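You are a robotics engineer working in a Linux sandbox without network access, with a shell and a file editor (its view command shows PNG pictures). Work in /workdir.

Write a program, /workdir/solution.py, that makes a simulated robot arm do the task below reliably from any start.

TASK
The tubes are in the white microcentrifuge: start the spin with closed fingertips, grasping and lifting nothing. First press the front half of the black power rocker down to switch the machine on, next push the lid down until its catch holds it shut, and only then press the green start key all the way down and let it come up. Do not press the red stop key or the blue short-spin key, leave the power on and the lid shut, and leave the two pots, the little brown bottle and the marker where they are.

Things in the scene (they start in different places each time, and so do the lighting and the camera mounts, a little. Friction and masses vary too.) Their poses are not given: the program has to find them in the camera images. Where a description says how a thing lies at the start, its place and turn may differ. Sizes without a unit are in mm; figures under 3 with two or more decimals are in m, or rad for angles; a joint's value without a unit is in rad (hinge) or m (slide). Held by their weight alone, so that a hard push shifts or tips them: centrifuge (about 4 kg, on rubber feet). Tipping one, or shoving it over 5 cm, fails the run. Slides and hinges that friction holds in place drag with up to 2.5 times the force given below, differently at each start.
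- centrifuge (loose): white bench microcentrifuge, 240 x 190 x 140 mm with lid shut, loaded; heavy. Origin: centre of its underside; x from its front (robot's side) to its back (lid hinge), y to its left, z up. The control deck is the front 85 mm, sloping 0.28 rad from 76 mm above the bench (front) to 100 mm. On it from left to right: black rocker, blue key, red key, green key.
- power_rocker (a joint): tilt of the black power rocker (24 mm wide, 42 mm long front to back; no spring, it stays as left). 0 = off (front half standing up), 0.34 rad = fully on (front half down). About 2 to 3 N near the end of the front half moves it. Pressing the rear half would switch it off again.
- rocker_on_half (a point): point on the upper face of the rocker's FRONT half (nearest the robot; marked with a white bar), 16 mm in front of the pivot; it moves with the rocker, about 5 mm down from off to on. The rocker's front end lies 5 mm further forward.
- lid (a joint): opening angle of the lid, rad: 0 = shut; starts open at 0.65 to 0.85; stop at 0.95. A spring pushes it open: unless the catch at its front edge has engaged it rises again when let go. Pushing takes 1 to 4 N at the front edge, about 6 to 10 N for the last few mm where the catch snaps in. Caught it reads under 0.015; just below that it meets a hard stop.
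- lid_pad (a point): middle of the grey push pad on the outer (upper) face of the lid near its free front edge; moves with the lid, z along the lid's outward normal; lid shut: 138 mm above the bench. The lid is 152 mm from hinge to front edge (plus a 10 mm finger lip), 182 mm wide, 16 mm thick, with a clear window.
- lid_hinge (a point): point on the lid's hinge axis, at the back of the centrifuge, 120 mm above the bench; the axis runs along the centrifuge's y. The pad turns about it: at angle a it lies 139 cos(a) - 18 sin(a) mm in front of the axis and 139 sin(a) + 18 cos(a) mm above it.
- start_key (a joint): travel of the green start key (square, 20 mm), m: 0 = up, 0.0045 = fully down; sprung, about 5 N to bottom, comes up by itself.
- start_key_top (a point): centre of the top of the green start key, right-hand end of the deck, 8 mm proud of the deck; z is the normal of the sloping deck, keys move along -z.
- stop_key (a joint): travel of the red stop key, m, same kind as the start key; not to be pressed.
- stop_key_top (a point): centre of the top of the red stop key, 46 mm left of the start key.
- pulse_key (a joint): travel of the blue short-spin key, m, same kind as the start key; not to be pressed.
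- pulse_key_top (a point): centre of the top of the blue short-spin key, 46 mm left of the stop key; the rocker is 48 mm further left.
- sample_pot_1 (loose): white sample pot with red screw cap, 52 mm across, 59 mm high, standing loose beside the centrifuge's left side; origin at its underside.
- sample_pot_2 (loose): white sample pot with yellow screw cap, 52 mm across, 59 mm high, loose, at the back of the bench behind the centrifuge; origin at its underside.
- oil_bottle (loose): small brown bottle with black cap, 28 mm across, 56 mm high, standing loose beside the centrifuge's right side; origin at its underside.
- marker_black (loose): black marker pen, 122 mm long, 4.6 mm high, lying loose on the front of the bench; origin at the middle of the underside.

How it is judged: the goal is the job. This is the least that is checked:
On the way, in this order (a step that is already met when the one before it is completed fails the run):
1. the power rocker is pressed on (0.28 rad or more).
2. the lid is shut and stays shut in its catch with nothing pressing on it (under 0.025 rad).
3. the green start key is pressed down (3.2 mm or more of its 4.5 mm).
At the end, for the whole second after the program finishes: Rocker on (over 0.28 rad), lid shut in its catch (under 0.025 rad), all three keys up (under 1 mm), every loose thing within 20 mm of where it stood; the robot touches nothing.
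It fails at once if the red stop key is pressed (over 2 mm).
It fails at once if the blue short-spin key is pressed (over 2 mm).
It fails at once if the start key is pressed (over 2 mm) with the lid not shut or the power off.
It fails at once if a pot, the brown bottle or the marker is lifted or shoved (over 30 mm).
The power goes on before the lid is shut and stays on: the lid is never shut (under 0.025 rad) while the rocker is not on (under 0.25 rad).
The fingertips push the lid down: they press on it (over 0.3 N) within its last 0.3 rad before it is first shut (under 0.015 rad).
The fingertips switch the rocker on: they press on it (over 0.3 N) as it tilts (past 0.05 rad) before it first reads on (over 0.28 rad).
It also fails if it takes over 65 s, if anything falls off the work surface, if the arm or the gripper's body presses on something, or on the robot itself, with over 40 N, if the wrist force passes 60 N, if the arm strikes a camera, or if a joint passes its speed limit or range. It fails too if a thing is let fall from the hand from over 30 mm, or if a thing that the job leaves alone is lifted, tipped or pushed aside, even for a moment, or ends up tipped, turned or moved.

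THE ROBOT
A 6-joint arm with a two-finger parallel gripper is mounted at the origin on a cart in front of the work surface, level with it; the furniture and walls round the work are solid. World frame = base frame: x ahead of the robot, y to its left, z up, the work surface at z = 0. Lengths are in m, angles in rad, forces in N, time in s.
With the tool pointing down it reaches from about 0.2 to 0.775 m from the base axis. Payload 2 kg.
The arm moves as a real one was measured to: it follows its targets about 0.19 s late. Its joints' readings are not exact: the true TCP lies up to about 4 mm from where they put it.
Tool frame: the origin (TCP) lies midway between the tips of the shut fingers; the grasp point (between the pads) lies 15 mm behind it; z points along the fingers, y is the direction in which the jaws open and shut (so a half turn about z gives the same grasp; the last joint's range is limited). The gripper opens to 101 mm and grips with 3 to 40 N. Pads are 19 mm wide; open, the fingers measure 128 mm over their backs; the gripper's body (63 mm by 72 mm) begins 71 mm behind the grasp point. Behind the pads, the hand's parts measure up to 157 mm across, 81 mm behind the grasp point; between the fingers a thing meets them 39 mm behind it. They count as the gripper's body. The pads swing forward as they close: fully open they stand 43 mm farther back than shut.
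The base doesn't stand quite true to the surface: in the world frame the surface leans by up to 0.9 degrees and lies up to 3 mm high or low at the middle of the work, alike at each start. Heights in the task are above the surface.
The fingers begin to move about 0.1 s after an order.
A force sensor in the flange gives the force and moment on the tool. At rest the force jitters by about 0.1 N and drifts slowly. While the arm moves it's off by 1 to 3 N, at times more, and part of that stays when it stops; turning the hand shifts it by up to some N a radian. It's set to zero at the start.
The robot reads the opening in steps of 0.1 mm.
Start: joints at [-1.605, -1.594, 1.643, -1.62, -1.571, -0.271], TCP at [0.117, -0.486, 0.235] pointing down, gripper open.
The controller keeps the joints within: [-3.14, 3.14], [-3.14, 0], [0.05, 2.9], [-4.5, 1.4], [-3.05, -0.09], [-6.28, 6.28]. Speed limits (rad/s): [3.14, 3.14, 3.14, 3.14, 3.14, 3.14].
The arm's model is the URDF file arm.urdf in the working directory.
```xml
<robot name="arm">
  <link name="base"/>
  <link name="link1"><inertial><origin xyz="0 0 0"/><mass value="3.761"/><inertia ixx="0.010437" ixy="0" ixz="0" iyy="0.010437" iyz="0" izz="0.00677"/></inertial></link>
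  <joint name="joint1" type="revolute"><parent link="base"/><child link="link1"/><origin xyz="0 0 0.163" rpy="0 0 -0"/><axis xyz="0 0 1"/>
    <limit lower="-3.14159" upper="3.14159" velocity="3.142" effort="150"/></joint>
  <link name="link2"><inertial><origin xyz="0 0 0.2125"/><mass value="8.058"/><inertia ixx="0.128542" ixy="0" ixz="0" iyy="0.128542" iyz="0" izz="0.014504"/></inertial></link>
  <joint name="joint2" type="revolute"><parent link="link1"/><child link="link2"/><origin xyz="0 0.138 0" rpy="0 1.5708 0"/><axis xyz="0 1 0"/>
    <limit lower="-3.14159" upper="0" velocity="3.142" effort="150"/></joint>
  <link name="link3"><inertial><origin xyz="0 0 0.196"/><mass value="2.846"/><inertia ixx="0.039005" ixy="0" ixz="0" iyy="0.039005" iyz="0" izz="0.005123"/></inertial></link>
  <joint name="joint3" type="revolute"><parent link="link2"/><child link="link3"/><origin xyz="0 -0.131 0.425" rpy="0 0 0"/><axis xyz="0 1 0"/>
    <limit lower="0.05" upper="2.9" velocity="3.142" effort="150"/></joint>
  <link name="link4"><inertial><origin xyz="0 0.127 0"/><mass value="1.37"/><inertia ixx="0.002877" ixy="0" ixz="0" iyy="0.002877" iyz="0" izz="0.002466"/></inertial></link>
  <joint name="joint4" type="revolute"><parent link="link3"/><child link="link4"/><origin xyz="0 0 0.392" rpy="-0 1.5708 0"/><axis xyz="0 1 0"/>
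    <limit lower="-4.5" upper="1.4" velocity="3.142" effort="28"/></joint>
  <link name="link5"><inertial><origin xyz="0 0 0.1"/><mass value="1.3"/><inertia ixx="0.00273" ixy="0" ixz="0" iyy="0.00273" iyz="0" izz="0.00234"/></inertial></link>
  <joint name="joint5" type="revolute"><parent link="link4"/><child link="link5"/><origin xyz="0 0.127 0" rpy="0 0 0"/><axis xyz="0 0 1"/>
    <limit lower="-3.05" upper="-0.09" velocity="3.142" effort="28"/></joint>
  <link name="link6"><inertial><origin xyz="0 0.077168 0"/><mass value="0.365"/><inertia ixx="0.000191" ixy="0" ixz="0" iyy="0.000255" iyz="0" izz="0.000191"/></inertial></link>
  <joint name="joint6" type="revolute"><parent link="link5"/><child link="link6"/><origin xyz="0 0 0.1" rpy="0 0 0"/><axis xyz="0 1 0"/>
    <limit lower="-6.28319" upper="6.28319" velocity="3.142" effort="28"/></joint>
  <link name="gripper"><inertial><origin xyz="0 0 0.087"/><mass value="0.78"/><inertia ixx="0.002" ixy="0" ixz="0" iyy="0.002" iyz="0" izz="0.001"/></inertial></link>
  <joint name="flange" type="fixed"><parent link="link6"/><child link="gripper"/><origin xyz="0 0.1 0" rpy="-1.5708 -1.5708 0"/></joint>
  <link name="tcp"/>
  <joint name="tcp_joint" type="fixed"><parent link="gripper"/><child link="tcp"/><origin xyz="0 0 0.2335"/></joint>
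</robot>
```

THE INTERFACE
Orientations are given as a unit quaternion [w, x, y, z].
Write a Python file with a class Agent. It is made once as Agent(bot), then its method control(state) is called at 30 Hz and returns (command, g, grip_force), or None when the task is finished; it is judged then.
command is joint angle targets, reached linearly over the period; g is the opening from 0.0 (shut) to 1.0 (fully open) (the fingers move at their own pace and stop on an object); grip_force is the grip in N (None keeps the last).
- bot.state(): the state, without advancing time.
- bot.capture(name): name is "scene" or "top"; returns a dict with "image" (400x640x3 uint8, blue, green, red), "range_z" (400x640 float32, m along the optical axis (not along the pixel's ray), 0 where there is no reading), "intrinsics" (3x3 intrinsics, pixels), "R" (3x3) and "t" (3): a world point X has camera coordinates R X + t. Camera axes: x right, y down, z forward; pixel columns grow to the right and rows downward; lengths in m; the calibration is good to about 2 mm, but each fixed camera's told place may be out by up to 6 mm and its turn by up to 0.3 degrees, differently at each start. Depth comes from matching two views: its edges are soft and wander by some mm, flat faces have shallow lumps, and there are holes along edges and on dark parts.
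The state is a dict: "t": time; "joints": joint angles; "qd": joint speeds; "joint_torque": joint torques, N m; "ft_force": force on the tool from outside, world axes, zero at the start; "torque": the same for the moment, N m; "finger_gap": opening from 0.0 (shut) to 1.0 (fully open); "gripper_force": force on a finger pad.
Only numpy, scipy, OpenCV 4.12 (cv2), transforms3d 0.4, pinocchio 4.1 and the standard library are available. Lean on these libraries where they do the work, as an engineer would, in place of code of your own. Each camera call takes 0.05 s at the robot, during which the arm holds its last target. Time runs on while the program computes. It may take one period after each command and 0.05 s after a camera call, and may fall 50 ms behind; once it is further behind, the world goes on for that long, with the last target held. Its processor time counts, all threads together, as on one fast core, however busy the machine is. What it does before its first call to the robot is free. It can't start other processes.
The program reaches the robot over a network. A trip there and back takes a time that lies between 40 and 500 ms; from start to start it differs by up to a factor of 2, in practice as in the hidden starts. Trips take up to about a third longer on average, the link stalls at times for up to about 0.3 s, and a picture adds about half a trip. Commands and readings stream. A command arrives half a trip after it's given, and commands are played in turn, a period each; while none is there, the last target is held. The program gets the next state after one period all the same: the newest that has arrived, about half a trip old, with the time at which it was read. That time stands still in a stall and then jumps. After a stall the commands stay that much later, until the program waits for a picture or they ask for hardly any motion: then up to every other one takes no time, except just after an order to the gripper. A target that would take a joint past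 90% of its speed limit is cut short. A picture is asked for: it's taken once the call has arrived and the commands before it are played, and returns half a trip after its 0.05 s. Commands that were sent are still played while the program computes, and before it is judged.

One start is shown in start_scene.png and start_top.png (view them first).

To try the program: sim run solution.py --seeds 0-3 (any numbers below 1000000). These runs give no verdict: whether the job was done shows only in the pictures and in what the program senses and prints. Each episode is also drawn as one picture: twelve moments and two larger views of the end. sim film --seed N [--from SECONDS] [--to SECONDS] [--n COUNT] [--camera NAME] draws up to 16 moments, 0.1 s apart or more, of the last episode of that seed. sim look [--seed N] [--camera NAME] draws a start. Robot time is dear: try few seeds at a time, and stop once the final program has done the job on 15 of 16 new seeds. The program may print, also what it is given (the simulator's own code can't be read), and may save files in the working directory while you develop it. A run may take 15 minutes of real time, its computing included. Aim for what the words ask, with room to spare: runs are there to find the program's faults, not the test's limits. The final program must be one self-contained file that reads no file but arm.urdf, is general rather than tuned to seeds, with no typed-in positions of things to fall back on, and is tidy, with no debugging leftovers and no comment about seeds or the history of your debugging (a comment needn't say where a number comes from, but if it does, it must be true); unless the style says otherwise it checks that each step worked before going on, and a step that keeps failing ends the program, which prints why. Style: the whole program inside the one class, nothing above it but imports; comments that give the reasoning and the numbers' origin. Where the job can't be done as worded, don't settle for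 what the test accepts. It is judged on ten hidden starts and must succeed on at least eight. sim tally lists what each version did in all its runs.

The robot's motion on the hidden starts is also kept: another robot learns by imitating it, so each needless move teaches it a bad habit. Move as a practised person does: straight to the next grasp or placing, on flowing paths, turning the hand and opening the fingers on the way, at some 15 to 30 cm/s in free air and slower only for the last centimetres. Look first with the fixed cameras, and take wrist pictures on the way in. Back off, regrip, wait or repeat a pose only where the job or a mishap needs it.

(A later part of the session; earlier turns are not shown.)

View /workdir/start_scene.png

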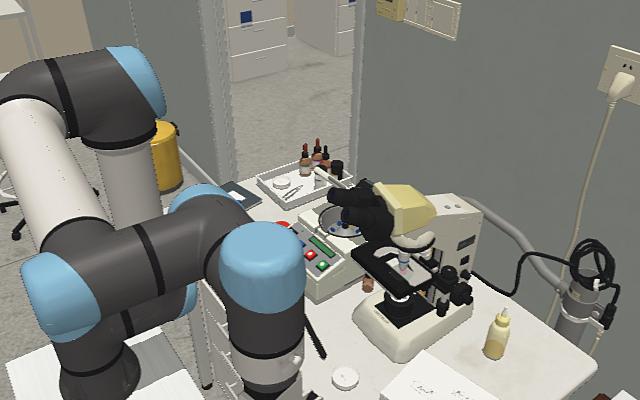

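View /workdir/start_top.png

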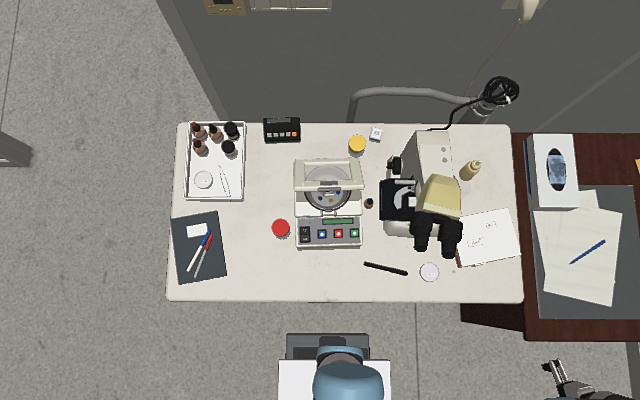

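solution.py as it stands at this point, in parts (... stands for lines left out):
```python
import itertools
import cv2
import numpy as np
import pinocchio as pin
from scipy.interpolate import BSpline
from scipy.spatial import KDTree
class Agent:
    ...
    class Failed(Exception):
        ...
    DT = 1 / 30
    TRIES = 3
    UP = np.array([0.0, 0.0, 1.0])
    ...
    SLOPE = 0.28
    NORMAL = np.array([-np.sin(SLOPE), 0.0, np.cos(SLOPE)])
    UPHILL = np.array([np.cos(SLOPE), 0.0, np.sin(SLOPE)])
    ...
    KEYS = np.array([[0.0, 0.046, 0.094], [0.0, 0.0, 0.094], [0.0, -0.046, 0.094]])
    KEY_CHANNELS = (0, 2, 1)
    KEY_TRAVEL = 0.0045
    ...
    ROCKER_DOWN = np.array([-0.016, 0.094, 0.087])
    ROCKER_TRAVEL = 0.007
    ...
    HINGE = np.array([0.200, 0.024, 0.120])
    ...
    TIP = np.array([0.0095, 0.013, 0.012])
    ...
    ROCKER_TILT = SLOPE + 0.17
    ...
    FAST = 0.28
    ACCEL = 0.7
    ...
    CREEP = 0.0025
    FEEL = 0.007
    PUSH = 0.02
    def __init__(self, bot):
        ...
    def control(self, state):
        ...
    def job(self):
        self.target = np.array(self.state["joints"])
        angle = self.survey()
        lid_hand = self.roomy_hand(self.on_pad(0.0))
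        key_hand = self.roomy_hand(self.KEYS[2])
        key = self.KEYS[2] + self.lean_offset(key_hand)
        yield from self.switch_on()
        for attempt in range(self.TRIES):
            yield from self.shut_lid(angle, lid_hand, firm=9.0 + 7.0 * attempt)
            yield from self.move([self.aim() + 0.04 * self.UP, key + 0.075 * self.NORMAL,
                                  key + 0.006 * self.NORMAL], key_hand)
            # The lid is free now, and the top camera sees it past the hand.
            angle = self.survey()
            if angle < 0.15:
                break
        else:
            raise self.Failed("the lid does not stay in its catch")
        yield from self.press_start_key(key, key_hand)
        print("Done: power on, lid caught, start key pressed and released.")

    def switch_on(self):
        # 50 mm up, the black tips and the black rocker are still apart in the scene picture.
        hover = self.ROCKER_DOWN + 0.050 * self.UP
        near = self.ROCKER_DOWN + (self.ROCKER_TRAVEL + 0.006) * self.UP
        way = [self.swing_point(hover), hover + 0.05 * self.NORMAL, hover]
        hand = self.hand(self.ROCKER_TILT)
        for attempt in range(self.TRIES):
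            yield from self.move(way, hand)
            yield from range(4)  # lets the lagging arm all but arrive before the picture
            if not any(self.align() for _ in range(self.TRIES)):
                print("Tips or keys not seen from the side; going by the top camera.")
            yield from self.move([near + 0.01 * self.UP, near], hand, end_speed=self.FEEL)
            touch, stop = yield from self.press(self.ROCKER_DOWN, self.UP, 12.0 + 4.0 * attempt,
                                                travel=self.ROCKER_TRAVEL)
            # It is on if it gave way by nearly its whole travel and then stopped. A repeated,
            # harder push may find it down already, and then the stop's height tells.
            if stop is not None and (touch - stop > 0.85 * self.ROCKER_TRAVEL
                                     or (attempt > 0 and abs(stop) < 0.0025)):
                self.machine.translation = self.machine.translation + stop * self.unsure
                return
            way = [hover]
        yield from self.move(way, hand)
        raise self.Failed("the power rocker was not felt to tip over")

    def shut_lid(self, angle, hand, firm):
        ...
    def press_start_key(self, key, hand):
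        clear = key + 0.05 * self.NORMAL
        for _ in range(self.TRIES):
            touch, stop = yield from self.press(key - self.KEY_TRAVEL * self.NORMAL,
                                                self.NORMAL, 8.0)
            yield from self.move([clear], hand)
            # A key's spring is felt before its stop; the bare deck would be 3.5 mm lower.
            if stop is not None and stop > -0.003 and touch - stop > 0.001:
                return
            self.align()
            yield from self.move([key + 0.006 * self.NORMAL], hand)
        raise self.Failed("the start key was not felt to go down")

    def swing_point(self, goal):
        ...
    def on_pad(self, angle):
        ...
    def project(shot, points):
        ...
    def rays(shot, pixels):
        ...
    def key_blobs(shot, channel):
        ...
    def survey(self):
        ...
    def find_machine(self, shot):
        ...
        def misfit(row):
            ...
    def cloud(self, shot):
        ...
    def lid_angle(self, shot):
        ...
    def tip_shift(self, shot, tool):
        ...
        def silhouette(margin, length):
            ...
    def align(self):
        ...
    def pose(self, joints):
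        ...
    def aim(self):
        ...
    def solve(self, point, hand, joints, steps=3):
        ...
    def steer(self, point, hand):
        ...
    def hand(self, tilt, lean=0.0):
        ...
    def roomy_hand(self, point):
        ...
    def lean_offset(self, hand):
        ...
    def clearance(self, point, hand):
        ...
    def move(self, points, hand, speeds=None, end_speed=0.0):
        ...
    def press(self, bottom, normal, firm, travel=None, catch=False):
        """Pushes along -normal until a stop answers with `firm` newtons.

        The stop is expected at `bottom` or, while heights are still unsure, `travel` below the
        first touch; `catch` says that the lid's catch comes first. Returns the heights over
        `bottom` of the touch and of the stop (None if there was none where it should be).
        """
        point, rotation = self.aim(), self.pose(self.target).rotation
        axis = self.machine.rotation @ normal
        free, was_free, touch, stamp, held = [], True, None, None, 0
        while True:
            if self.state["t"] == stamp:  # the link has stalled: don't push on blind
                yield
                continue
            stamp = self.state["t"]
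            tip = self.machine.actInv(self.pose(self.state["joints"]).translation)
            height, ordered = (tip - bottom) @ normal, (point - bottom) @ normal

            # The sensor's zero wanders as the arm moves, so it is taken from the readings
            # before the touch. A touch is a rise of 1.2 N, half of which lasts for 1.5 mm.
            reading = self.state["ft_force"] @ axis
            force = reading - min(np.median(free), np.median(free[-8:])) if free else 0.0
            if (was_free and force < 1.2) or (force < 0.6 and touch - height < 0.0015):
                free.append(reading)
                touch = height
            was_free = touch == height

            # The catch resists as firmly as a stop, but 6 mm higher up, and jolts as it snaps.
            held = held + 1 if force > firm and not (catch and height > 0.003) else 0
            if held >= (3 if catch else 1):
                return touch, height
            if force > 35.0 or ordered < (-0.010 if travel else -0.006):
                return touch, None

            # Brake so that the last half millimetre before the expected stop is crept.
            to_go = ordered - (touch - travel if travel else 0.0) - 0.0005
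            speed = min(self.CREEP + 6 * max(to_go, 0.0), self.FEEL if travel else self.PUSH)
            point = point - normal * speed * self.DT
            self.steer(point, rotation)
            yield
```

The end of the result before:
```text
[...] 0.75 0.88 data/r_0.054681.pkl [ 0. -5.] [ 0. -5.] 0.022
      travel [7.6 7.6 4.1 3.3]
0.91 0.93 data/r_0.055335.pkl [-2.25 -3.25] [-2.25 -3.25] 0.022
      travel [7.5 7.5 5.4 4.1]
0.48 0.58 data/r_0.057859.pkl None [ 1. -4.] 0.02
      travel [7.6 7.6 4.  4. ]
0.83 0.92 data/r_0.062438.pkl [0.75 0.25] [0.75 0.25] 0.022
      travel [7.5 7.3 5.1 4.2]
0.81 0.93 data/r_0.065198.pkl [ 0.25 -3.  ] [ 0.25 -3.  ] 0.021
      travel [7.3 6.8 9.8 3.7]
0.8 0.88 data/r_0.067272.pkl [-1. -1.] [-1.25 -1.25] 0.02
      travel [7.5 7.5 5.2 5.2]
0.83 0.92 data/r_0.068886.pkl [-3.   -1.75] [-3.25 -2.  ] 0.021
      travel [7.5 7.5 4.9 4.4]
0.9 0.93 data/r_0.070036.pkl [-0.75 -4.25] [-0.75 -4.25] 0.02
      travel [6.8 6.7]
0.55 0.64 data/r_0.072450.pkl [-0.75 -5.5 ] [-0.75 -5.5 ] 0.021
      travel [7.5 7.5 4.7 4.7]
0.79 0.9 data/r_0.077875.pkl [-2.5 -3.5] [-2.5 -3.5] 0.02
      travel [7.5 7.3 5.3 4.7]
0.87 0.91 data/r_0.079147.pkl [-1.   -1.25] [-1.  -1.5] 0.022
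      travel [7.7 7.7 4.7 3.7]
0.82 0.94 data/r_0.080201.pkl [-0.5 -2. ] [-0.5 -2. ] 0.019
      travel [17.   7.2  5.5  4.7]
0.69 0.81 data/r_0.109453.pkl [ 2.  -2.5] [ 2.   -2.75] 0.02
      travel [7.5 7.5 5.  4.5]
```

```bash
cd /workdir; python3 - <<'E'
s=open('solution.py').read()
def R(a,b):
    global s
    assert s.count(a)==1,a
    s=s.replace(a,b)
R("            if (was_free and force < 1.2) or (force","            arriving = not free or height > start\n            if arriving or (was_free and force < 1.2) or (force")
R("        axis = self.machine.rotation @ normal\n","        axis, start = self.machine.rotation @ normal, (point - bottom) @ normal\n")
R("""stop * self.unsure
""","""stop * self.unsure
                print(f"Power on: the rocker gave way by {1000 * (touch - stop):.1f} mm.")
""")
R("""            if angle < 0.15:
""","""            if angle < 0.15:  # uncaught, its spring would have lifted it far higher
                print(f"Lid caught: left alone, it is seen at {angle:.2f} rad.")
""")
R("""touch - stop > 0.001:
""","""touch - stop > 0.001:
                print(f"Start key pressed to its stop: it gave way by {1000 * (touch - stop):.1f} mm.")
""")
R('''        print("Done: power on, lid caught, start key pressed and released.")\n''',"")
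open('solution.py','w').write(s)
E
cat solution.py; sim run solution.py --seeds 100-103
```

```text
import itertools

import cv2
import numpy as np
import pinocchio as pin
from scipy.interpolate import BSpline
from scipy.spatial import KDTree


class Agent:
    """Starts the centrifuge with shut fingertips: rocker, lid, start key.

    The top camera finds the machine by its row of coloured keys. Camera and arm errors can
    add up to over a centimetre, so above the rocker one scene picture compares the fingertips
    with the keys directly. Heights are then settled by touch: each part is pushed to its stop.
    """

    class Failed(Exception):
        """A step could not be done; the message says why."""

    DT = 1 / 30
    TRIES = 3
    UP = np.array([0.0, 0.0, 1.0])

    # Machine frame: origin on the bench under the red key, x to the back, y to the left, z up.
    SLOPE = 0.28
    NORMAL = np.array([-np.sin(SLOPE), 0.0, np.cos(SLOPE)])
    UPHILL = np.array([np.cos(SLOPE), 0.0, np.sin(SLOPE)])
    # Tops of the blue, red and green keys. Top pictures put the row 34 mm behind the front,
    # where the deck is 86 mm high; the keys stand 8 mm proud.
    KEYS = np.array([[0.0, 0.046, 0.094], [0.0, 0.0, 0.094], [0.0, -0.046, 0.094]])
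    KEY_CHANNELS = (0, 2, 1)
    KEY_TRAVEL = 0.0045
    # The TCP with the rocker held fully on: 16 mm in front of the pivot, which is in line with
    # the keys. The height, and the travel of the rocker's front end, were measured by touch.
    ROCKER_DOWN = np.array([-0.016, 0.094, 0.087])
    ROCKER_TRAVEL = 0.007
    # Middle of the lid's hinge; x and y were measured in top pictures.
    HINGE = np.array([0.200, 0.024, 0.120])

    # The shut fingertips are a black block, 19 x 26 mm: its half sizes, and the length of it
    # that is matched in the picture.
    TIP = np.array([0.0095, 0.013, 0.012])
    # The deck's slope plus half the rocker's swing: the tips then bear on the rocker's front
    # end all the way, even when they are some mm too far back.
    ROCKER_TILT = SLOPE + 0.17

    # Speed and acceleration in free air.
    FAST = 0.28
    ACCEL = 0.7
    # Against a stop the force grows by about 20 N/mm and the arm answers about 0.3 s late,
    # so a stop is met at a creep; FEEL is slow enough even if a stop comes unannounced.
    CREEP = 0.0025
    FEEL = 0.007
    PUSH = 0.02

    def __init__(self, bot):
        self.bot = bot
        self.model = pin.buildModelFromUrdf("arm.urdf")
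        self.data = self.model.createData()
        self.tcp = self.model.getFrameId("tcp")
        self.state = None
        self.target = None
        self.seen = None  # the machine frame as the top camera has it
        self.machine = None  # the same, corrected to agree with the arm's joint readings
        self.unsure = self.UP  # the direction that pictures leave open, per metre of height
        self.obstacles = None  # points on the tall things round the machine
        self.steps = self.job()

    def control(self, state):
        self.state = state
        try:
            next(self.steps)
        except StopIteration:
            return None
        except self.Failed as why:
            print(f"Stopped: {why}.")
            return None
        return self.target, 0.0, 20.0

    # ---- The job: generators that yield once per control period ----

    def job(self):
        self.target = np.array(self.state["joints"])
        angle = self.survey()
        lid_hand = self.roomy_hand(self.on_pad(0.0))
        key_hand = self.roomy_hand(self.KEYS[2])
        key = self.KEYS[2] + self.lean_offset(key_hand)
        yield from self.switch_on()
        for attempt in range(self.TRIES):
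            yield from self.shut_lid(angle, lid_hand, firm=9.0 + 7.0 * attempt)
            yield from self.move([self.aim() + 0.04 * self.UP, key + 0.075 * self.NORMAL,
                                  key + 0.006 * self.NORMAL], key_hand)
            # The lid is free now, and the top camera sees it past the hand.
            angle = self.survey()
            if angle < 0.15:  # uncaught, its spring would have lifted it far higher
                print(f"Lid caught: left alone, it is seen at {angle:.2f} rad.")
                break
        else:
            raise self.Failed("the lid does not stay in its catch")
        yield from self.press_start_key(key, key_hand)

    def switch_on(self):
        # 50 mm up, the black tips and the black rocker are still apart in the scene picture.
        hover = self.ROCKER_DOWN + 0.050 * self.UP
        near = self.ROCKER_DOWN + (self.ROCKER_TRAVEL + 0.006) * self.UP
        way = [self.swing_point(hover), hover + 0.05 * self.NORMAL, hover]
        hand = self.hand(self.ROCKER_TILT)
        for attempt in range(self.TRIES):
            yield from self.move(way, hand)
            yield from range(4)  # lets the lagging arm all but arrive before the picture
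            if not any(self.align() for _ in range(self.TRIES)):
                print("Tips or keys not seen from the side; going by the top camera.")
            yield from self.move([near + 0.01 * self.UP, near], hand, end_speed=self.FEEL)
            touch, stop = yield from self.press(self.ROCKER_DOWN, self.UP, 12.0 + 4.0 * attempt,
                                                travel=self.ROCKER_TRAVEL)
            # It is on if it gave way by nearly its whole travel and then stopped. A repeated,
            # harder push may find it down already, and then the stop's height tells.
            if stop is not None and (touch - stop > 0.85 * self.ROCKER_TRAVEL
                                     or (attempt > 0 and abs(stop) < 0.0025)):
                self.machine.translation = self.machine.translation + stop * self.unsure
                print(f"Power on: the rocker gave way by {1000 * (touch - stop):.1f} mm.")
                return
            way = [hover]
        yield from self.move(way, hand)
        raise self.Failed("the power rocker was not felt to tip over")

    def shut_lid(self, angle, hand, firm):
        """Rises in front of the lid, passes over its edge and takes the pad down its arc."""
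        here, offset = self.aim(), self.lean_offset(hand)
        # The arc begins 0.08 rad early, for error in the angle, and ends just above the catch.
        arc = [self.on_pad(a) + offset for a in np.linspace(angle + 0.08, 0.08, 8)]
        above = arc[0] + 0.045 * self.UP
        rise = np.array([here[0], (here[1] + above[1]) / 2, above[2]])
        yield from self.move([here + 0.04 * self.NORMAL, rise, above] + arc, hand,
                             speeds=[self.FAST] * 3 + [0.08] * 2 + [0.13] * 6, end_speed=self.PUSH)
        bottom = self.on_pad(-0.01) + offset  # the stop lies just past shut
        chord = arc[-1] - bottom
        yield from self.press(bottom, chord / np.linalg.norm(chord), firm, catch=True)

    def press_start_key(self, key, hand):
        clear = key + 0.05 * self.NORMAL
        for _ in range(self.TRIES):
            touch, stop = yield from self.press(key - self.KEY_TRAVEL * self.NORMAL,
                                                self.NORMAL, 8.0)
            yield from self.move([clear], hand)
            # A key's spring is felt before its stop; the bare deck would be 3.5 mm lower.
            if stop is not None and stop > -0.003 and touch - stop > 0.001:
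                print(f"Start key pressed to its stop: it gave way by {1000 * (touch - stop):.1f} mm.")
                return
            self.align()
            yield from self.move([key + 0.006 * self.NORMAL], hand)
        raise self.Failed("the start key was not felt to go down")

    def swing_point(self, goal):
        """Bends the first move round the base, short of the tall things standing on the bench."""
        start, end = self.machine.act(self.aim()), self.machine.act(goal)
        middle = (start + end) / 2
        middle[:2] *= 0.30 / np.linalg.norm(middle[:2])
        middle[2] = start[2]
        return self.machine.actInv(middle)

    def on_pad(self, angle):
        """The TCP when the lowest edge of the tilted tips is on the middle of the lid's pad."""
        c, s = np.cos(angle), np.sin(angle)
        pad = self.HINGE + [0.018 * s - 0.139 * c, 0.0, 0.139 * s + 0.018 * c]
        return pad + self.TIP[0] * self.UPHILL

    # ---- Seeing ----

    @staticmethod
    def project(shot, points):
        p = (points @ shot["R"].T + shot["t"]) @ shot["intrinsics"].T
        return p[..., :2] / p[..., 2:]

    @staticmethod
    def rays(shot, pixels):
        """The camera's place, and each pixel's ray per metre of depth, in the world."""
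        pixels = np.c_[pixels, np.ones(len(pixels))]
        return -shot["R"].T @ shot["t"], pixels @ np.linalg.inv(shot["intrinsics"]).T @ shot["R"]

    @staticmethod
    def key_blobs(shot, channel):
        """Centres of the key-sized patches (about 7 pixels square) in which one colour leads."""
        image = shot["image"].astype(np.int16)
        own = image[..., channel]
        lead = own - np.maximum(image[..., channel - 1], image[..., channel - 2])
        mask = ((lead > 18) & (5 * lead > own)).astype(np.uint8)
        centres = []
        for outline in cv2.findContours(mask, cv2.RETR_EXTERNAL, cv2.CHAIN_APPROX_SIMPLE)[0]:
            m = cv2.moments(cv2.convexHull(outline))  # the hull takes in the key's white dot
            if 18 < m["m00"] < 110:
                centres.append([m["m10"] / m["m00"], m["m01"] / m["m00"]])
        return np.reshape(centres, (-1, 2))

    def survey(self):
        """Returns the lid's angle from a top picture; the first time, finds the machine too."""
        for _ in range(self.TRIES):
            shot = self.bot.capture("top")
            if self.seen is not None or self.find_machine(shot):
                angle = self.lid_angle(shot)
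                if angle is not None:
                    return angle
        raise self.Failed("the top camera does not show the centrifuge's keys and lid")

    def find_machine(self, shot):
        """Looks for blue, red and green patches in a row, 46 mm apart; notes what stands near."""
        found = []
        for channel in self.KEY_CHANNELS:
            eye, rays = self.rays(shot, self.key_blobs(shot, channel))
            found.append(eye + rays * (self.KEYS[1, 2] - eye[2]) / rays[:, 2:])

        def misfit(row):
            blue, red, green = row
            return (abs(np.linalg.norm(blue - green) - 0.092)
                    + np.linalg.norm((blue + green) / 2 - red))

        row = min(itertools.product(*found), key=misfit, default=None)
        if row is None or misfit(row) > 0.008:
            return False
        left = row[0] - row[2]
        turn = pin.exp3(self.UP * np.arctan2(-left[0], left[1]))
        self.seen = pin.SE3(turn, np.mean(row, axis=0) - self.KEYS[1])
        self.machine = self.seen.copy()
        world, (x, y, _) = self.cloud(shot)
        beside = (abs(y) > 0.11) & (np.hypot(x + 0.1, y) < 0.45)
        over_bench = world[:, 0] > 0.25  # leaves out the arm itself
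        self.obstacles = KDTree(world[beside & over_bench & (world[:, 2] > 0.1)])
        return True

    def cloud(self, shot):
        """Every other depth pixel as world points, and as machine x, y, z from the hinge."""
        v, u = 2 * np.array(np.nonzero(shot["range_z"][::2, ::2]))
        eye, rays = self.rays(shot, np.c_[u, v])
        world = eye + rays * shot["range_z"][v, u, None]
        return world, ((world - self.seen.translation) @ self.seen.rotation - self.HINGE).T

    def lid_angle(self, shot):
        world, (x, y, z) = self.cloud(shot)
        # The lid covers this strip at any angle.
        lid = (abs(y) < 0.075) & (x < -0.03) & (x > -0.07) & (z > -0.02) & (z < 0.16)
        bench = (np.hypot(x + 0.05, y) < 0.2) & (abs(world[:, 2]) < 0.025)
        if min(lid.sum(), bench.sum()) < 50:
            return None
        # Depth can be a centimetre off throughout, so heights count from the bench round about.
        x, z = x[lid], z[lid] - np.median(world[bench, 2])
        # The strip is mostly window, which depth pictures put 12 mm off the hinge axis.
        return np.median(np.arctan2(z, -x) - np.arcsin(0.012 / np.hypot(x, z)))

    def tip_shift(self, shot, tool):
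        """Pixels by which the fingertips appear beside where the joints put them, or None."""
        zoom, half, search = 4, 25, 8  # 8 pixels are 20 mm: camera and arm errors together
        corner = np.round(self.project(shot, tool.translation)) - half
        patch = cv2.getRectSubPix(shot["image"], (2 * half + 1,) * 2, tuple(corner + half))
        patch = cv2.resize(patch.astype(np.float32), None, fx=zoom, fy=zoom)
        brightness = patch.max(axis=2)
        blueness = np.maximum(patch[..., 0] - patch[..., 2] - 4, 0)

        def silhouette(margin, length):
            x, y = self.TIP[:2] + margin
            # Blurred edge pixels don't count as finger, which takes a millimetre off the end.
            box = np.array(list(itertools.product((-x, x), (-y, y), (margin - 0.001, -length))))
            pixels = self.project(shot, box @ tool.rotation.T + tool.translation)
            pixels = np.round((pixels - corner + 0.5) * zoom - 0.5).astype(np.int32)
            return cv2.fillConvexPoly(np.zeros_like(brightness), cv2.convexHull(pixels), 1.0)

        # The tips, and a rim of background round them except where the fingers carry on.
        rim = silhouette(0.005, self.TIP[2]) * (1 - silhouette(0.0, 0.04))
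        edge = search * zoom
        template = (silhouette(0.0, self.TIP[2]) - rim)[edge:-edge, edge:-edge]
        # Glare turns the black tips an even grey, so each grey is tried: +1 where a pixel is
        # like it, -1 where not. Blueness tells them from the slate-blue folder behind.
        scores = []
        for grey in range(15, 120, 10):
            alike = np.clip((22 - abs(brightness - grey) - 3 * blueness) / 12, -1, 1)
            scores.append(cv2.matchTemplate(alike, template, cv2.TM_CCORR))
        _, best, _, where = cv2.minMaxLoc(np.max(scores, axis=0) / np.abs(template).sum())
        return np.array(where) / zoom - search if best > 0.5 else None

    def align(self):
        """Corrects the machine's place from one scene picture of both the tips and the keys."""
        shot = self.bot.capture("scene")
        state = self.bot.state()  # read about 0.05 s after the picture was taken
        tip = self.tip_shift(shot, self.pose(state["joints"] - 0.05 * state["qd"]))
        shifts = []
        for key, channel in zip(self.KEYS, self.KEY_CHANNELS):
            # From the side a key's flank shows too, which lowers the patch's centre.
            expected = self.project(shot, self.machine.act(key - 0.0035 * self.NORMAL))
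            offsets = self.key_blobs(shot, channel) - expected
            shifts.extend(offsets[np.linalg.norm(offsets, axis=1) < 10])
        if tip is None or not shifts:
            return False
        # This camera's own error shifts tips and keys alike and drops out of their difference.
        # The picture fixes two directions; weighted least squares shares them among x, y and z,
        # of which z is the best known beforehand.
        middle = self.machine.act(self.KEYS[1])
        jac = (self.project(shot, middle + 1e-3 * np.eye(3)) - self.project(shot, middle)).T / 1e-3
        prior = np.diag([0.005, 0.005, 0.003]) ** 2
        gain = prior @ jac.T @ np.linalg.inv(jac @ prior @ jac.T + 0.4 ** 2 * np.eye(2))
        correction = gain @ (np.median(shifts, axis=0) - tip)
        self.machine.translation = self.machine.translation + correction
        sight = middle + shot["R"].T @ shot["t"]
        self.unsure = sight / sight[2]
        return True

    # ---- Moving: points are in the machine frame ----

    def pose(self, joints):
        pin.framesForwardKinematics(self.model, self.data, np.asarray(joints))
        return self.data.oMf[self.tcp].copy()

    def aim(self):
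        """Where the TCP was last told to be."""
        return self.machine.actInv(self.pose(self.target).translation)

    def solve(self, point, hand, joints, steps=3):
        """Joint angles for a TCP pose, by Newton steps from the given ones."""
        goal = pin.SE3(hand, self.machine.act(point))
        for _ in range(steps):
            error = pin.log6(self.pose(joints).actInv(goal)).vector
            jac = pin.computeFrameJacobian(self.model, self.data, joints, self.tcp)
            joints = joints + np.linalg.solve(jac, error)
        return joints

    def steer(self, point, hand):
        self.target = self.solve(point, hand, self.target)

    def hand(self, tilt, lean=0.0):
        """The tool's rotation: the wrist `tilt` towards the machine's front, `lean` to its left."""
        return self.machine.rotation @ pin.rpy.rpyToMatrix(np.pi - lean, -tilt, 0.0)

    def roomy_hand(self, point):
        """Square to the deck, or leaning just enough to keep 40 mm from tall things nearby."""
        hands = [self.hand(self.SLOPE, lean) for lean in np.linspace(0.0, 0.25, 6)]
        return max(hands, key=lambda hand: min(self.clearance(point, hand), 0.04))

    def lean_offset(self, hand):
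        """Shift of the TCP that puts a leaning hand's lower fingertip on the thing pressed."""
        sine = abs(hand[:, 1] @ self.machine.rotation @ self.NORMAL)
        return self.TIP[1] * sine * self.NORMAL - [0.0, min(0.05 * sine, 0.006), 0.0]

    def clearance(self, point, hand):
        """Room round the hand and the wrist, taken as tubes 100 mm thick, with the TCP there."""
        facing = self.target.copy()
        facing[0] = np.arctan2(self.machine.translation[1], self.machine.translation[0])
        tool = self.pose(self.solve(point, hand, facing, steps=8))
        wrist = self.data.oMi
        spine = [tool.act(-0.1 * self.UP), wrist[6].translation, wrist[5].translation,
                 wrist[4].act(np.array([0.0, -0.03, 0.0]))]
        return self.obstacles.query(np.linspace(spine[:-1], spine[1:], 10))[0].min() - 0.05

    def move(self, points, hand, speeds=None, end_speed=0.0):
        """Follows the spline shaped by the points to the last one, turning the hand on the way."""
        speeds = speeds or [self.FAST] * len(points)
        nodes = np.c_[[self.aim()] + points, speeds[:1] + speeds]
        degree = min(3, len(points))
        knots = np.r_[[0] * degree, np.linspace(0, 1, len(nodes) - degree + 1), [1] * degree]
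        curve = BSpline(knots, nodes, degree)(np.linspace(0, 1, 1000))
        path, limit = curve[:, :3], curve[:, 3]
        ds = np.linalg.norm(np.diff(path, axis=0), axis=1)
        s = np.r_[0, np.cumsum(ds)]
        # Squared speed, limited by acceleration in bends, in speeding up and in braking.
        bend = np.linalg.norm(np.gradient(np.gradient(path, s, axis=0), s, axis=0), axis=1)
        v2 = np.minimum(limit ** 2, self.ACCEL / (bend + 1e-6))
        v2[0], v2[-1] = 0.0, end_speed ** 2
        ramp = 2 * self.ACCEL * s
        v2 = np.minimum.accumulate(v2 - ramp) + ramp
        v2 = np.minimum.accumulate((v2 + ramp)[::-1])[::-1] - ramp
        speed = np.sqrt(np.maximum(v2, 0))
        times = np.r_[0, np.cumsum(2 * ds / (speed[1:] + speed[:-1]))]

        first = self.pose(self.target).rotation
        turn = pin.log3(first.T @ hand)
        for u in np.linspace(0, 1, int(np.ceil(times[-1] / self.DT)) + 1)[1:]:
            point = np.array([np.interp(u * times[-1], times, axis) for axis in path.T])
            self.steer(point, first @ pin.exp3(turn * u * u * (3 - 2 * u)))
            yield

    def press(self, bottom, normal, firm, travel=None, catch=False):
        """Pushes along -normal until a stop answers with `firm` newtons.

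        The stop is expected at `bottom` or, while heights are still unsure, `travel` below the
        first touch; `catch` says that the lid's catch comes first. Returns the heights over
        `bottom` of the touch and of the stop (None if there was none where it should be).
        """
        point, rotation = self.aim(), self.pose(self.target).rotation
        axis, start = self.machine.rotation @ normal, (point - bottom) @ normal
        free, was_free, touch, stamp, held = [], True, None, None, 0
        while True:
            if self.state["t"] == stamp:  # the link has stalled: don't push on blind
                yield
                continue
            stamp = self.state["t"]
            tip = self.machine.actInv(self.pose(self.state["joints"]).translation)
            height, ordered = (tip - bottom) @ normal, (point - bottom) @ normal

            # The sensor's zero wanders as the arm moves, so it is taken from the readings
            # before the touch. A touch is a rise of 1.2 N, half of which lasts for 1.5 mm.
            reading = self.state["ft_force"] @ axis
            force = reading - min(np.median(free), np.median(free[-8:])) if free else 0.0
            arriving = not free or height > start
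            if arriving or (was_free and force < 1.2) or (force < 0.6 and touch - height < 0.0015):
                free.append(reading)
                touch = height
            was_free = touch == height

            # The catch resists as firmly as a stop, but 6 mm higher up, and jolts as it snaps.
            held = held + 1 if force > firm and not (catch and height > 0.003) else 0
            if held >= (3 if catch else 1):
                return touch, height
            if force > 35.0 or ordered < (-0.010 if travel else -0.006):
                return touch, None

            # Brake so that the last half millimetre before the expected stop is crept.
            to_go = ordered - (touch - travel if travel else 0.0) - 0.0005
            speed = min(self.CREEP + 6 * max(to_go, 0.0), self.FEEL if travel else self.PUSH)
            point = point - normal * speed * self.DT
            self.steer(point, rotation)
            yield
seed 100: ran (17.23 s)
  peaks (forces smoothed over 0.04 s; joint_speed as a share of its limit): {'wrist_N': 20.42, 'joint_speed': 0.35}
  printed:
    Power on: the rocker gave way by 7.5 mm.
    Lid caught: left alone, it is seen at 0.01 rad.
    Start key pressed to its stop: it gave way by 4.9 mm.
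seed 101: ran (16.01 s)
  peaks (forces smoothed over 0.04 s; joint_speed as a share of its limit): {'wrist_N': 25.53, 'joint_speed': 0.28}
  printed:
    Power on: the rocker gave way by 7.3 mm.
    Lid caught: left alone, it is seen at 0.00 rad.
    Start key pressed to its stop: it gave way by 5.0 mm.
seed 102: ran (16.57 s)
  peaks (forces smoothed over 0.04 s; joint_speed as a share of its limit): {'wrist_N': 20.98, 'joint_speed': 0.34}
  printed:
    Power on: the rocker gave way by 7.5 mm.
    Lid caught: left alone, it is seen at 0.01 rad.
    Start key pressed to its stop: it gave way by 4.8 mm.
seed 103: ran (16.57 s)
  peaks (forces smoothed over 0.04 s; joint_speed as a share of its limit): {'wrist_N': 28.16, 'joint_speed': 0.36}
  printed:
    Power on: the rocker gave way by 7.7 mm.
    Lid caught: left alone, it is seen at 0.03 rad.
    Start key pressed to its stop: it gave way by 4.5 mm.
seed 100 drawn, picture: /workdir/pics/film_32_100.png
seed 101 drawn, picture: /workdir/pics/film_32_101.png
seed 102 drawn, picture: /workdir/pics/film_32_102.png
seed 103 drawn, picture: /workdir/pics/film_32_103.png
4 run
```

```bash
cd /workdir; sim run solution.py --seeds 104-109 | grep -v drawn; sim run solution.py --seeds 110-115 | grep -v drawn
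for s in $(seq 100 115); do p=$(sim look --seed $s --camera top | sed 's/.*picture: //'); mv $p looks/$s.png; done
python3 - <<'E'
import cv2,glob,numpy as np
T=[]
for s in range(100,116):
    e=cv2.imread(glob.glob(f'pics/film_*_{s}.png')[0])[675:,:600];e=cv2.resize(e,(533,400))
    a=cv2.imread(f'looks/{s}.png')[:,53:586]
    im=np.hstack([x[105:300,170:370] for x in(a,e)]);cv2.putText(im,str(s),(0,190),0,.6,(255,0,0),2);T.append(cv2.resize(im,None,fx=1.2,fy=1.2))
cv2.imwrite('pics/E.png',np.vstack([np.hstack(T[i:i+4]) for i in range(0,16,4)]))
E
sim tally
```

View /workdir/pics/E.png

```text
seed 104: ran (15.35 s)
  peaks (forces smoothed over 0.04 s; joint_speed as a share of its limit): {'wrist_N': 21.54, 'joint_speed': 0.41}
  printed:
    Power on: the rocker gave way by 7.4 mm.
    Lid caught: left alone, it is seen at 0.02 rad.
    Start key pressed to its stop: it gave way by 4.0 mm.
seed 105: ran (16.12 s)
  peaks (forces smoothed over 0.04 s; joint_speed as a share of its limit): {'wrist_N': 23.39, 'joint_speed': 0.34}
  printed:
    Power on: the rocker gave way by 7.7 mm.
    Lid caught: left alone, it is seen at -0.00 rad.
    Start key pressed to its stop: it gave way by 4.9 mm.
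seed 106: ran (16.66 s)
  peaks (forces smoothed over 0.04 s; joint_speed as a share of its limit): {'wrist_N': 24.6, 'joint_speed': 0.37}
  printed:
    Power on: the rocker gave way by 7.7 mm.
    Lid caught: left alone, it is seen at -0.04 rad.
    Start key pressed to its stop: it gave way by 4.5 mm.
seed 107: ran (15.67 s)
  peaks (forces smoothed over 0.04 s; joint_speed as a share of its limit): {'wrist_N': 26.49, 'joint_speed': 0.33}
  printed:
    Power on: the rocker gave way by 7.6 mm.
    Lid caught: left alone, it is seen at 0.05 rad.
    Start key pressed to its stop: it gave way by 4.7 mm.
seed 108: ran (16.53 s)
  peaks (forces smoothed over 0.04 s; joint_speed as a share of its limit): {'wrist_N': 21.87, 'joint_speed': 0.4}
  printed:
    Power on: the rocker gave way by 7.8 mm.
    Lid caught: left alone, it is seen at -0.01 rad.
    Start key pressed to its stop: it gave way by 4.5 mm.
seed 109: ran (17.44 s)
  peaks (forces smoothed over 0.04 s; joint_speed as a share of its limit): {'wrist_N': 22.75, 'joint_speed': 0.35}
  printed:
    Power on: the rocker gave way by 7.5 mm.
    Lid caught: left alone, it is seen at -0.03 rad.
    Start key pressed to its stop: it gave way by 7.4 mm.
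6 run
seed 110: ran (15.17 s)
  peaks (forces smoothed over 0.04 s; joint_speed as a share of its limit): {'wrist_N': 27.07, 'joint_speed': 0.38}
  printed:
    Power on: the rocker gave way by 7.2 mm.
    Lid caught: left alone, it is seen at 0.05 rad.
    Start key pressed to its stop: it gave way by 4.7 mm.
seed 111: ran (18.67 s)
  peaks (forces smoothed over 0.04 s; joint_speed as a share of its limit): {'wrist_N': 22.33, 'joint_speed': 0.43}
  printed:
    Power on: the rocker gave way by 17.8 mm.
    Lid caught: left alone, it is seen at 0.02 rad.
    Start key pressed to its stop: it gave way by 4.5 mm.
seed 112: ran (15.87 s)
  peaks (forces smoothed over 0.04 s; joint_speed as a share of its limit): {'wrist_N': 22.37, 'joint_speed': 0.35}
  printed:
    Power on: the rocker gave way by 7.5 mm.
    Lid caught: left alone, it is seen at -0.00 rad.
    Start key pressed to its stop: it gave way by 5.1 mm.
seed 113: ran (16.62 s)
  peaks (forces smoothed over 0.04 s; joint_speed as a share of its limit): {'wrist_N': 24.91, 'joint_speed': 0.3}
  printed:
    Power on: the rocker gave way by 7.2 mm.
    Lid caught: left alone, it is seen at 0.03 rad.
    Start key pressed to its stop: it gave way by 6.0 mm.
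seed 114: ran (16.06 s)
  peaks (forces smoothed over 0.04 s; joint_speed as a share of its limit): {'wrist_N': 23.49, 'joint_speed': 0.33}
  printed:
    Power on: the rocker gave way by 7.6 mm.
    Lid caught: left alone, it is seen at -0.00 rad.
    Start key pressed to its stop: it gave way by 5.1 mm.
seed 115: ran (16.19 s)
  peaks (forces smoothed over 0.04 s; joint_speed as a share of its limit): {'wrist_N': 23.67, 'joint_speed': 0.41}
  printed:
    Power on: the rocker gave way by 7.6 mm.
    Lid caught: left alone, it is seen at 0.03 rad.
    Start key pressed to its stop: it gave way by 5.1 mm.
6 run
version 1, cap.py: 8 runs, on seeds 0-7; peak wrist force 0 N, highest fall 0 mm, largest shift of a thing to be left alone 0 mm
version 2, probe.py: 1 runs, on seeds 3; peak wrist force 0 N, highest fall 0 mm, largest shift of a thing to be left alone 0 mm
version 3, dbg.py: 2 runs, on seeds 0-1; peak wrist force 36 N, highest fall 0 mm, largest shift of a thing to be left alone 0 mm
version 4, dbg.py: 4 runs, on seeds 2-5; peak wrist force 36 N, highest fall 0 mm, largest shift of a thing to be left alone 0 mm
version 5, dbg.py: 4 runs, on seeds 6-9; peak wrist force 24 N, highest fall 0 mm, largest shift of a thing to be left alone 0 mm
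version 6, dbg.py: 4 runs, on seeds 10-13; peak wrist force 25 N, highest fall 0 mm, largest shift of a thing to be left alone 0 mm
version 7, dbg.py: 5 runs, on seeds 37,43,56,60,65; peak wrist force 25 N, highest fall 0 mm, largest shift of a thing to be left alone 0 mm
version 8, solution.py as it stands: 16 runs, on seeds 100-115; peak wrist force 28 N, highest fall 0 mm, largest shift of a thing to be left alone 0 mm
```

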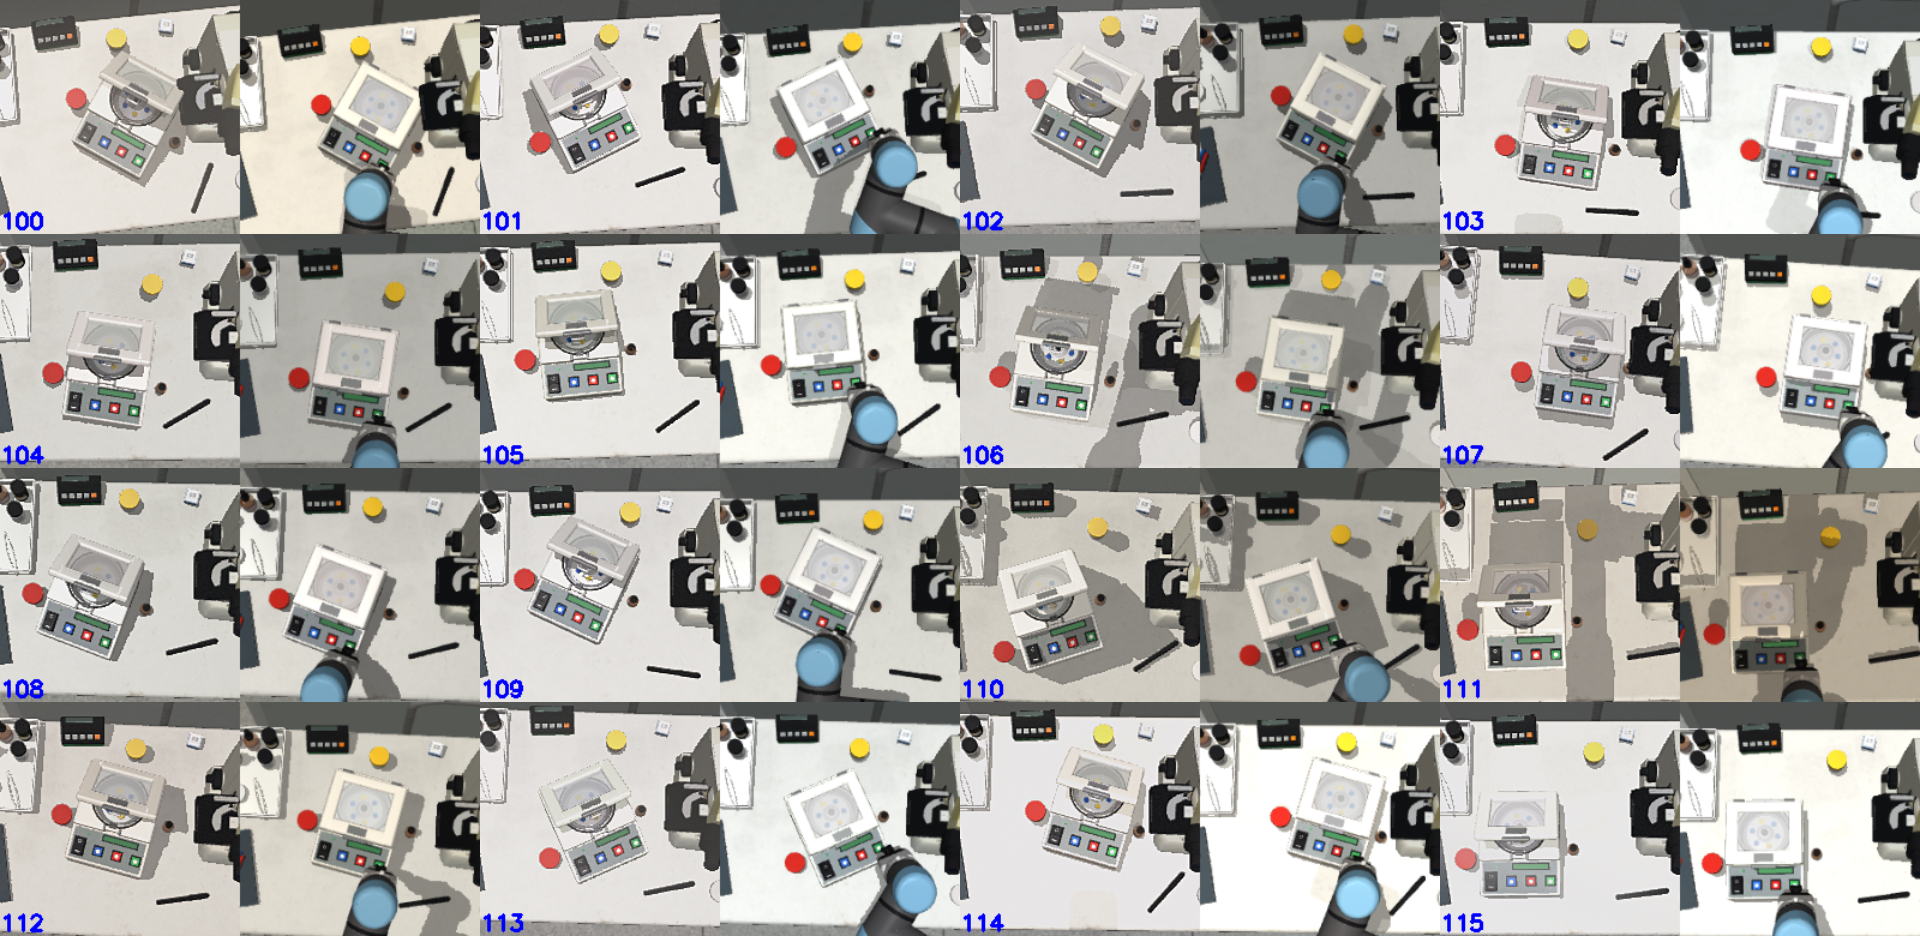

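```bash
cd /workdir; for t in 2.2 9.8; do p=$(sim film --seed 111 --from $t --to $(python3 -c "print($t+1.0 if $t>5 else $t+0.2)") --n 2 --camera scene | grep -o '/workdir.*png'); cp $p pics/k_$t.png; done; python3 -c "
import cv2,numpy as np
a=[cv2.imread(f'pics/k_{t}.png') for t in (2.2,9.8)];print(a[0].shape);cv2.imwrite('pics/K.png',np.vstack(a))"
```

View /workdir/pics/K.png

```text
(450, 1200, 3)
```

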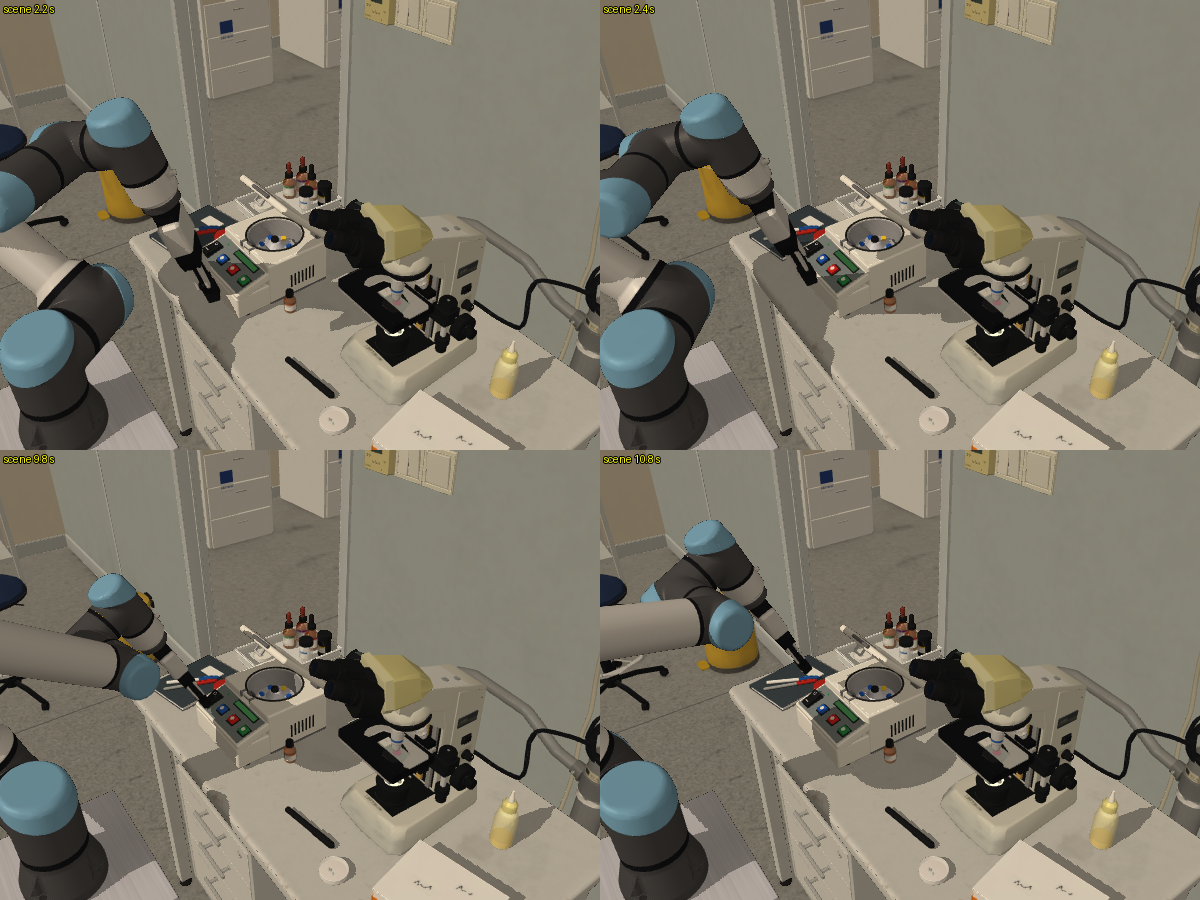

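```bash
cd /workdir; python3 -c "
import cv2,numpy as np
k=cv2.imread('pics/K.png');a=np.hstack([cv2.resize(k[y+228:y+272,795:839],None,fx=14,fy=14,interpolation=cv2.INTER_CUBIC) for y in (0,450)]);cv2.imwrite('pics/K2.png',((a/255)**.6*255).astype('uint8'))"; sim tally | tail -1
```

View /workdir/pics/K2.png

```text
version 8, solution.py as it stands: 16 runs, on seeds 100-115; peak wrist force 28 N, highest fall 0 mm, largest shift of a thing to be left alone 0 mm
```

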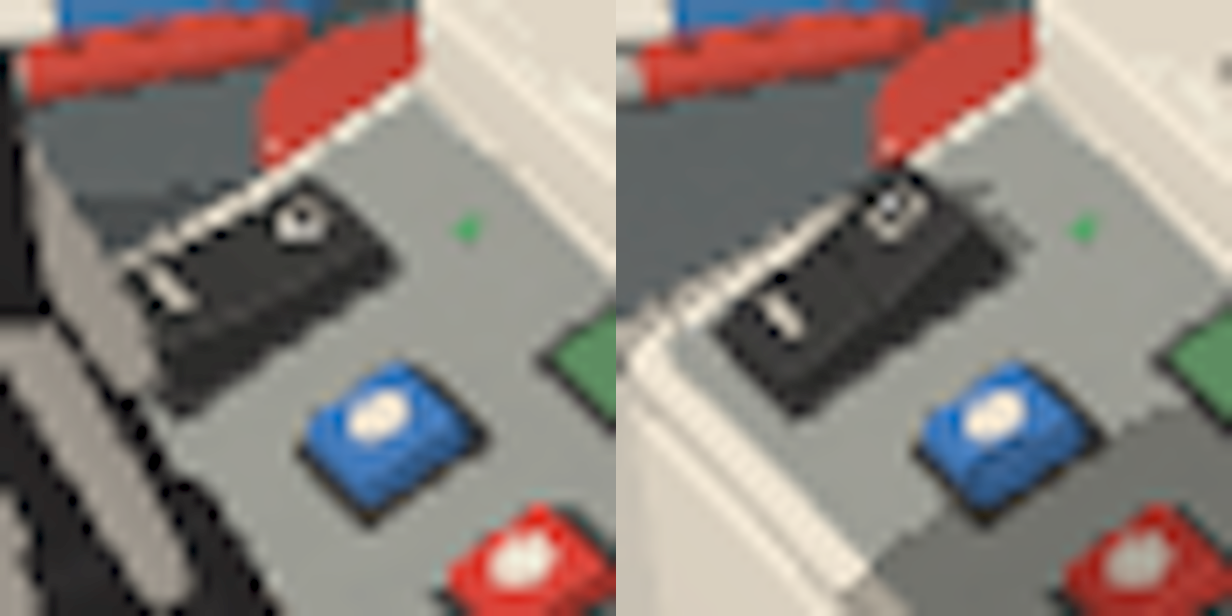

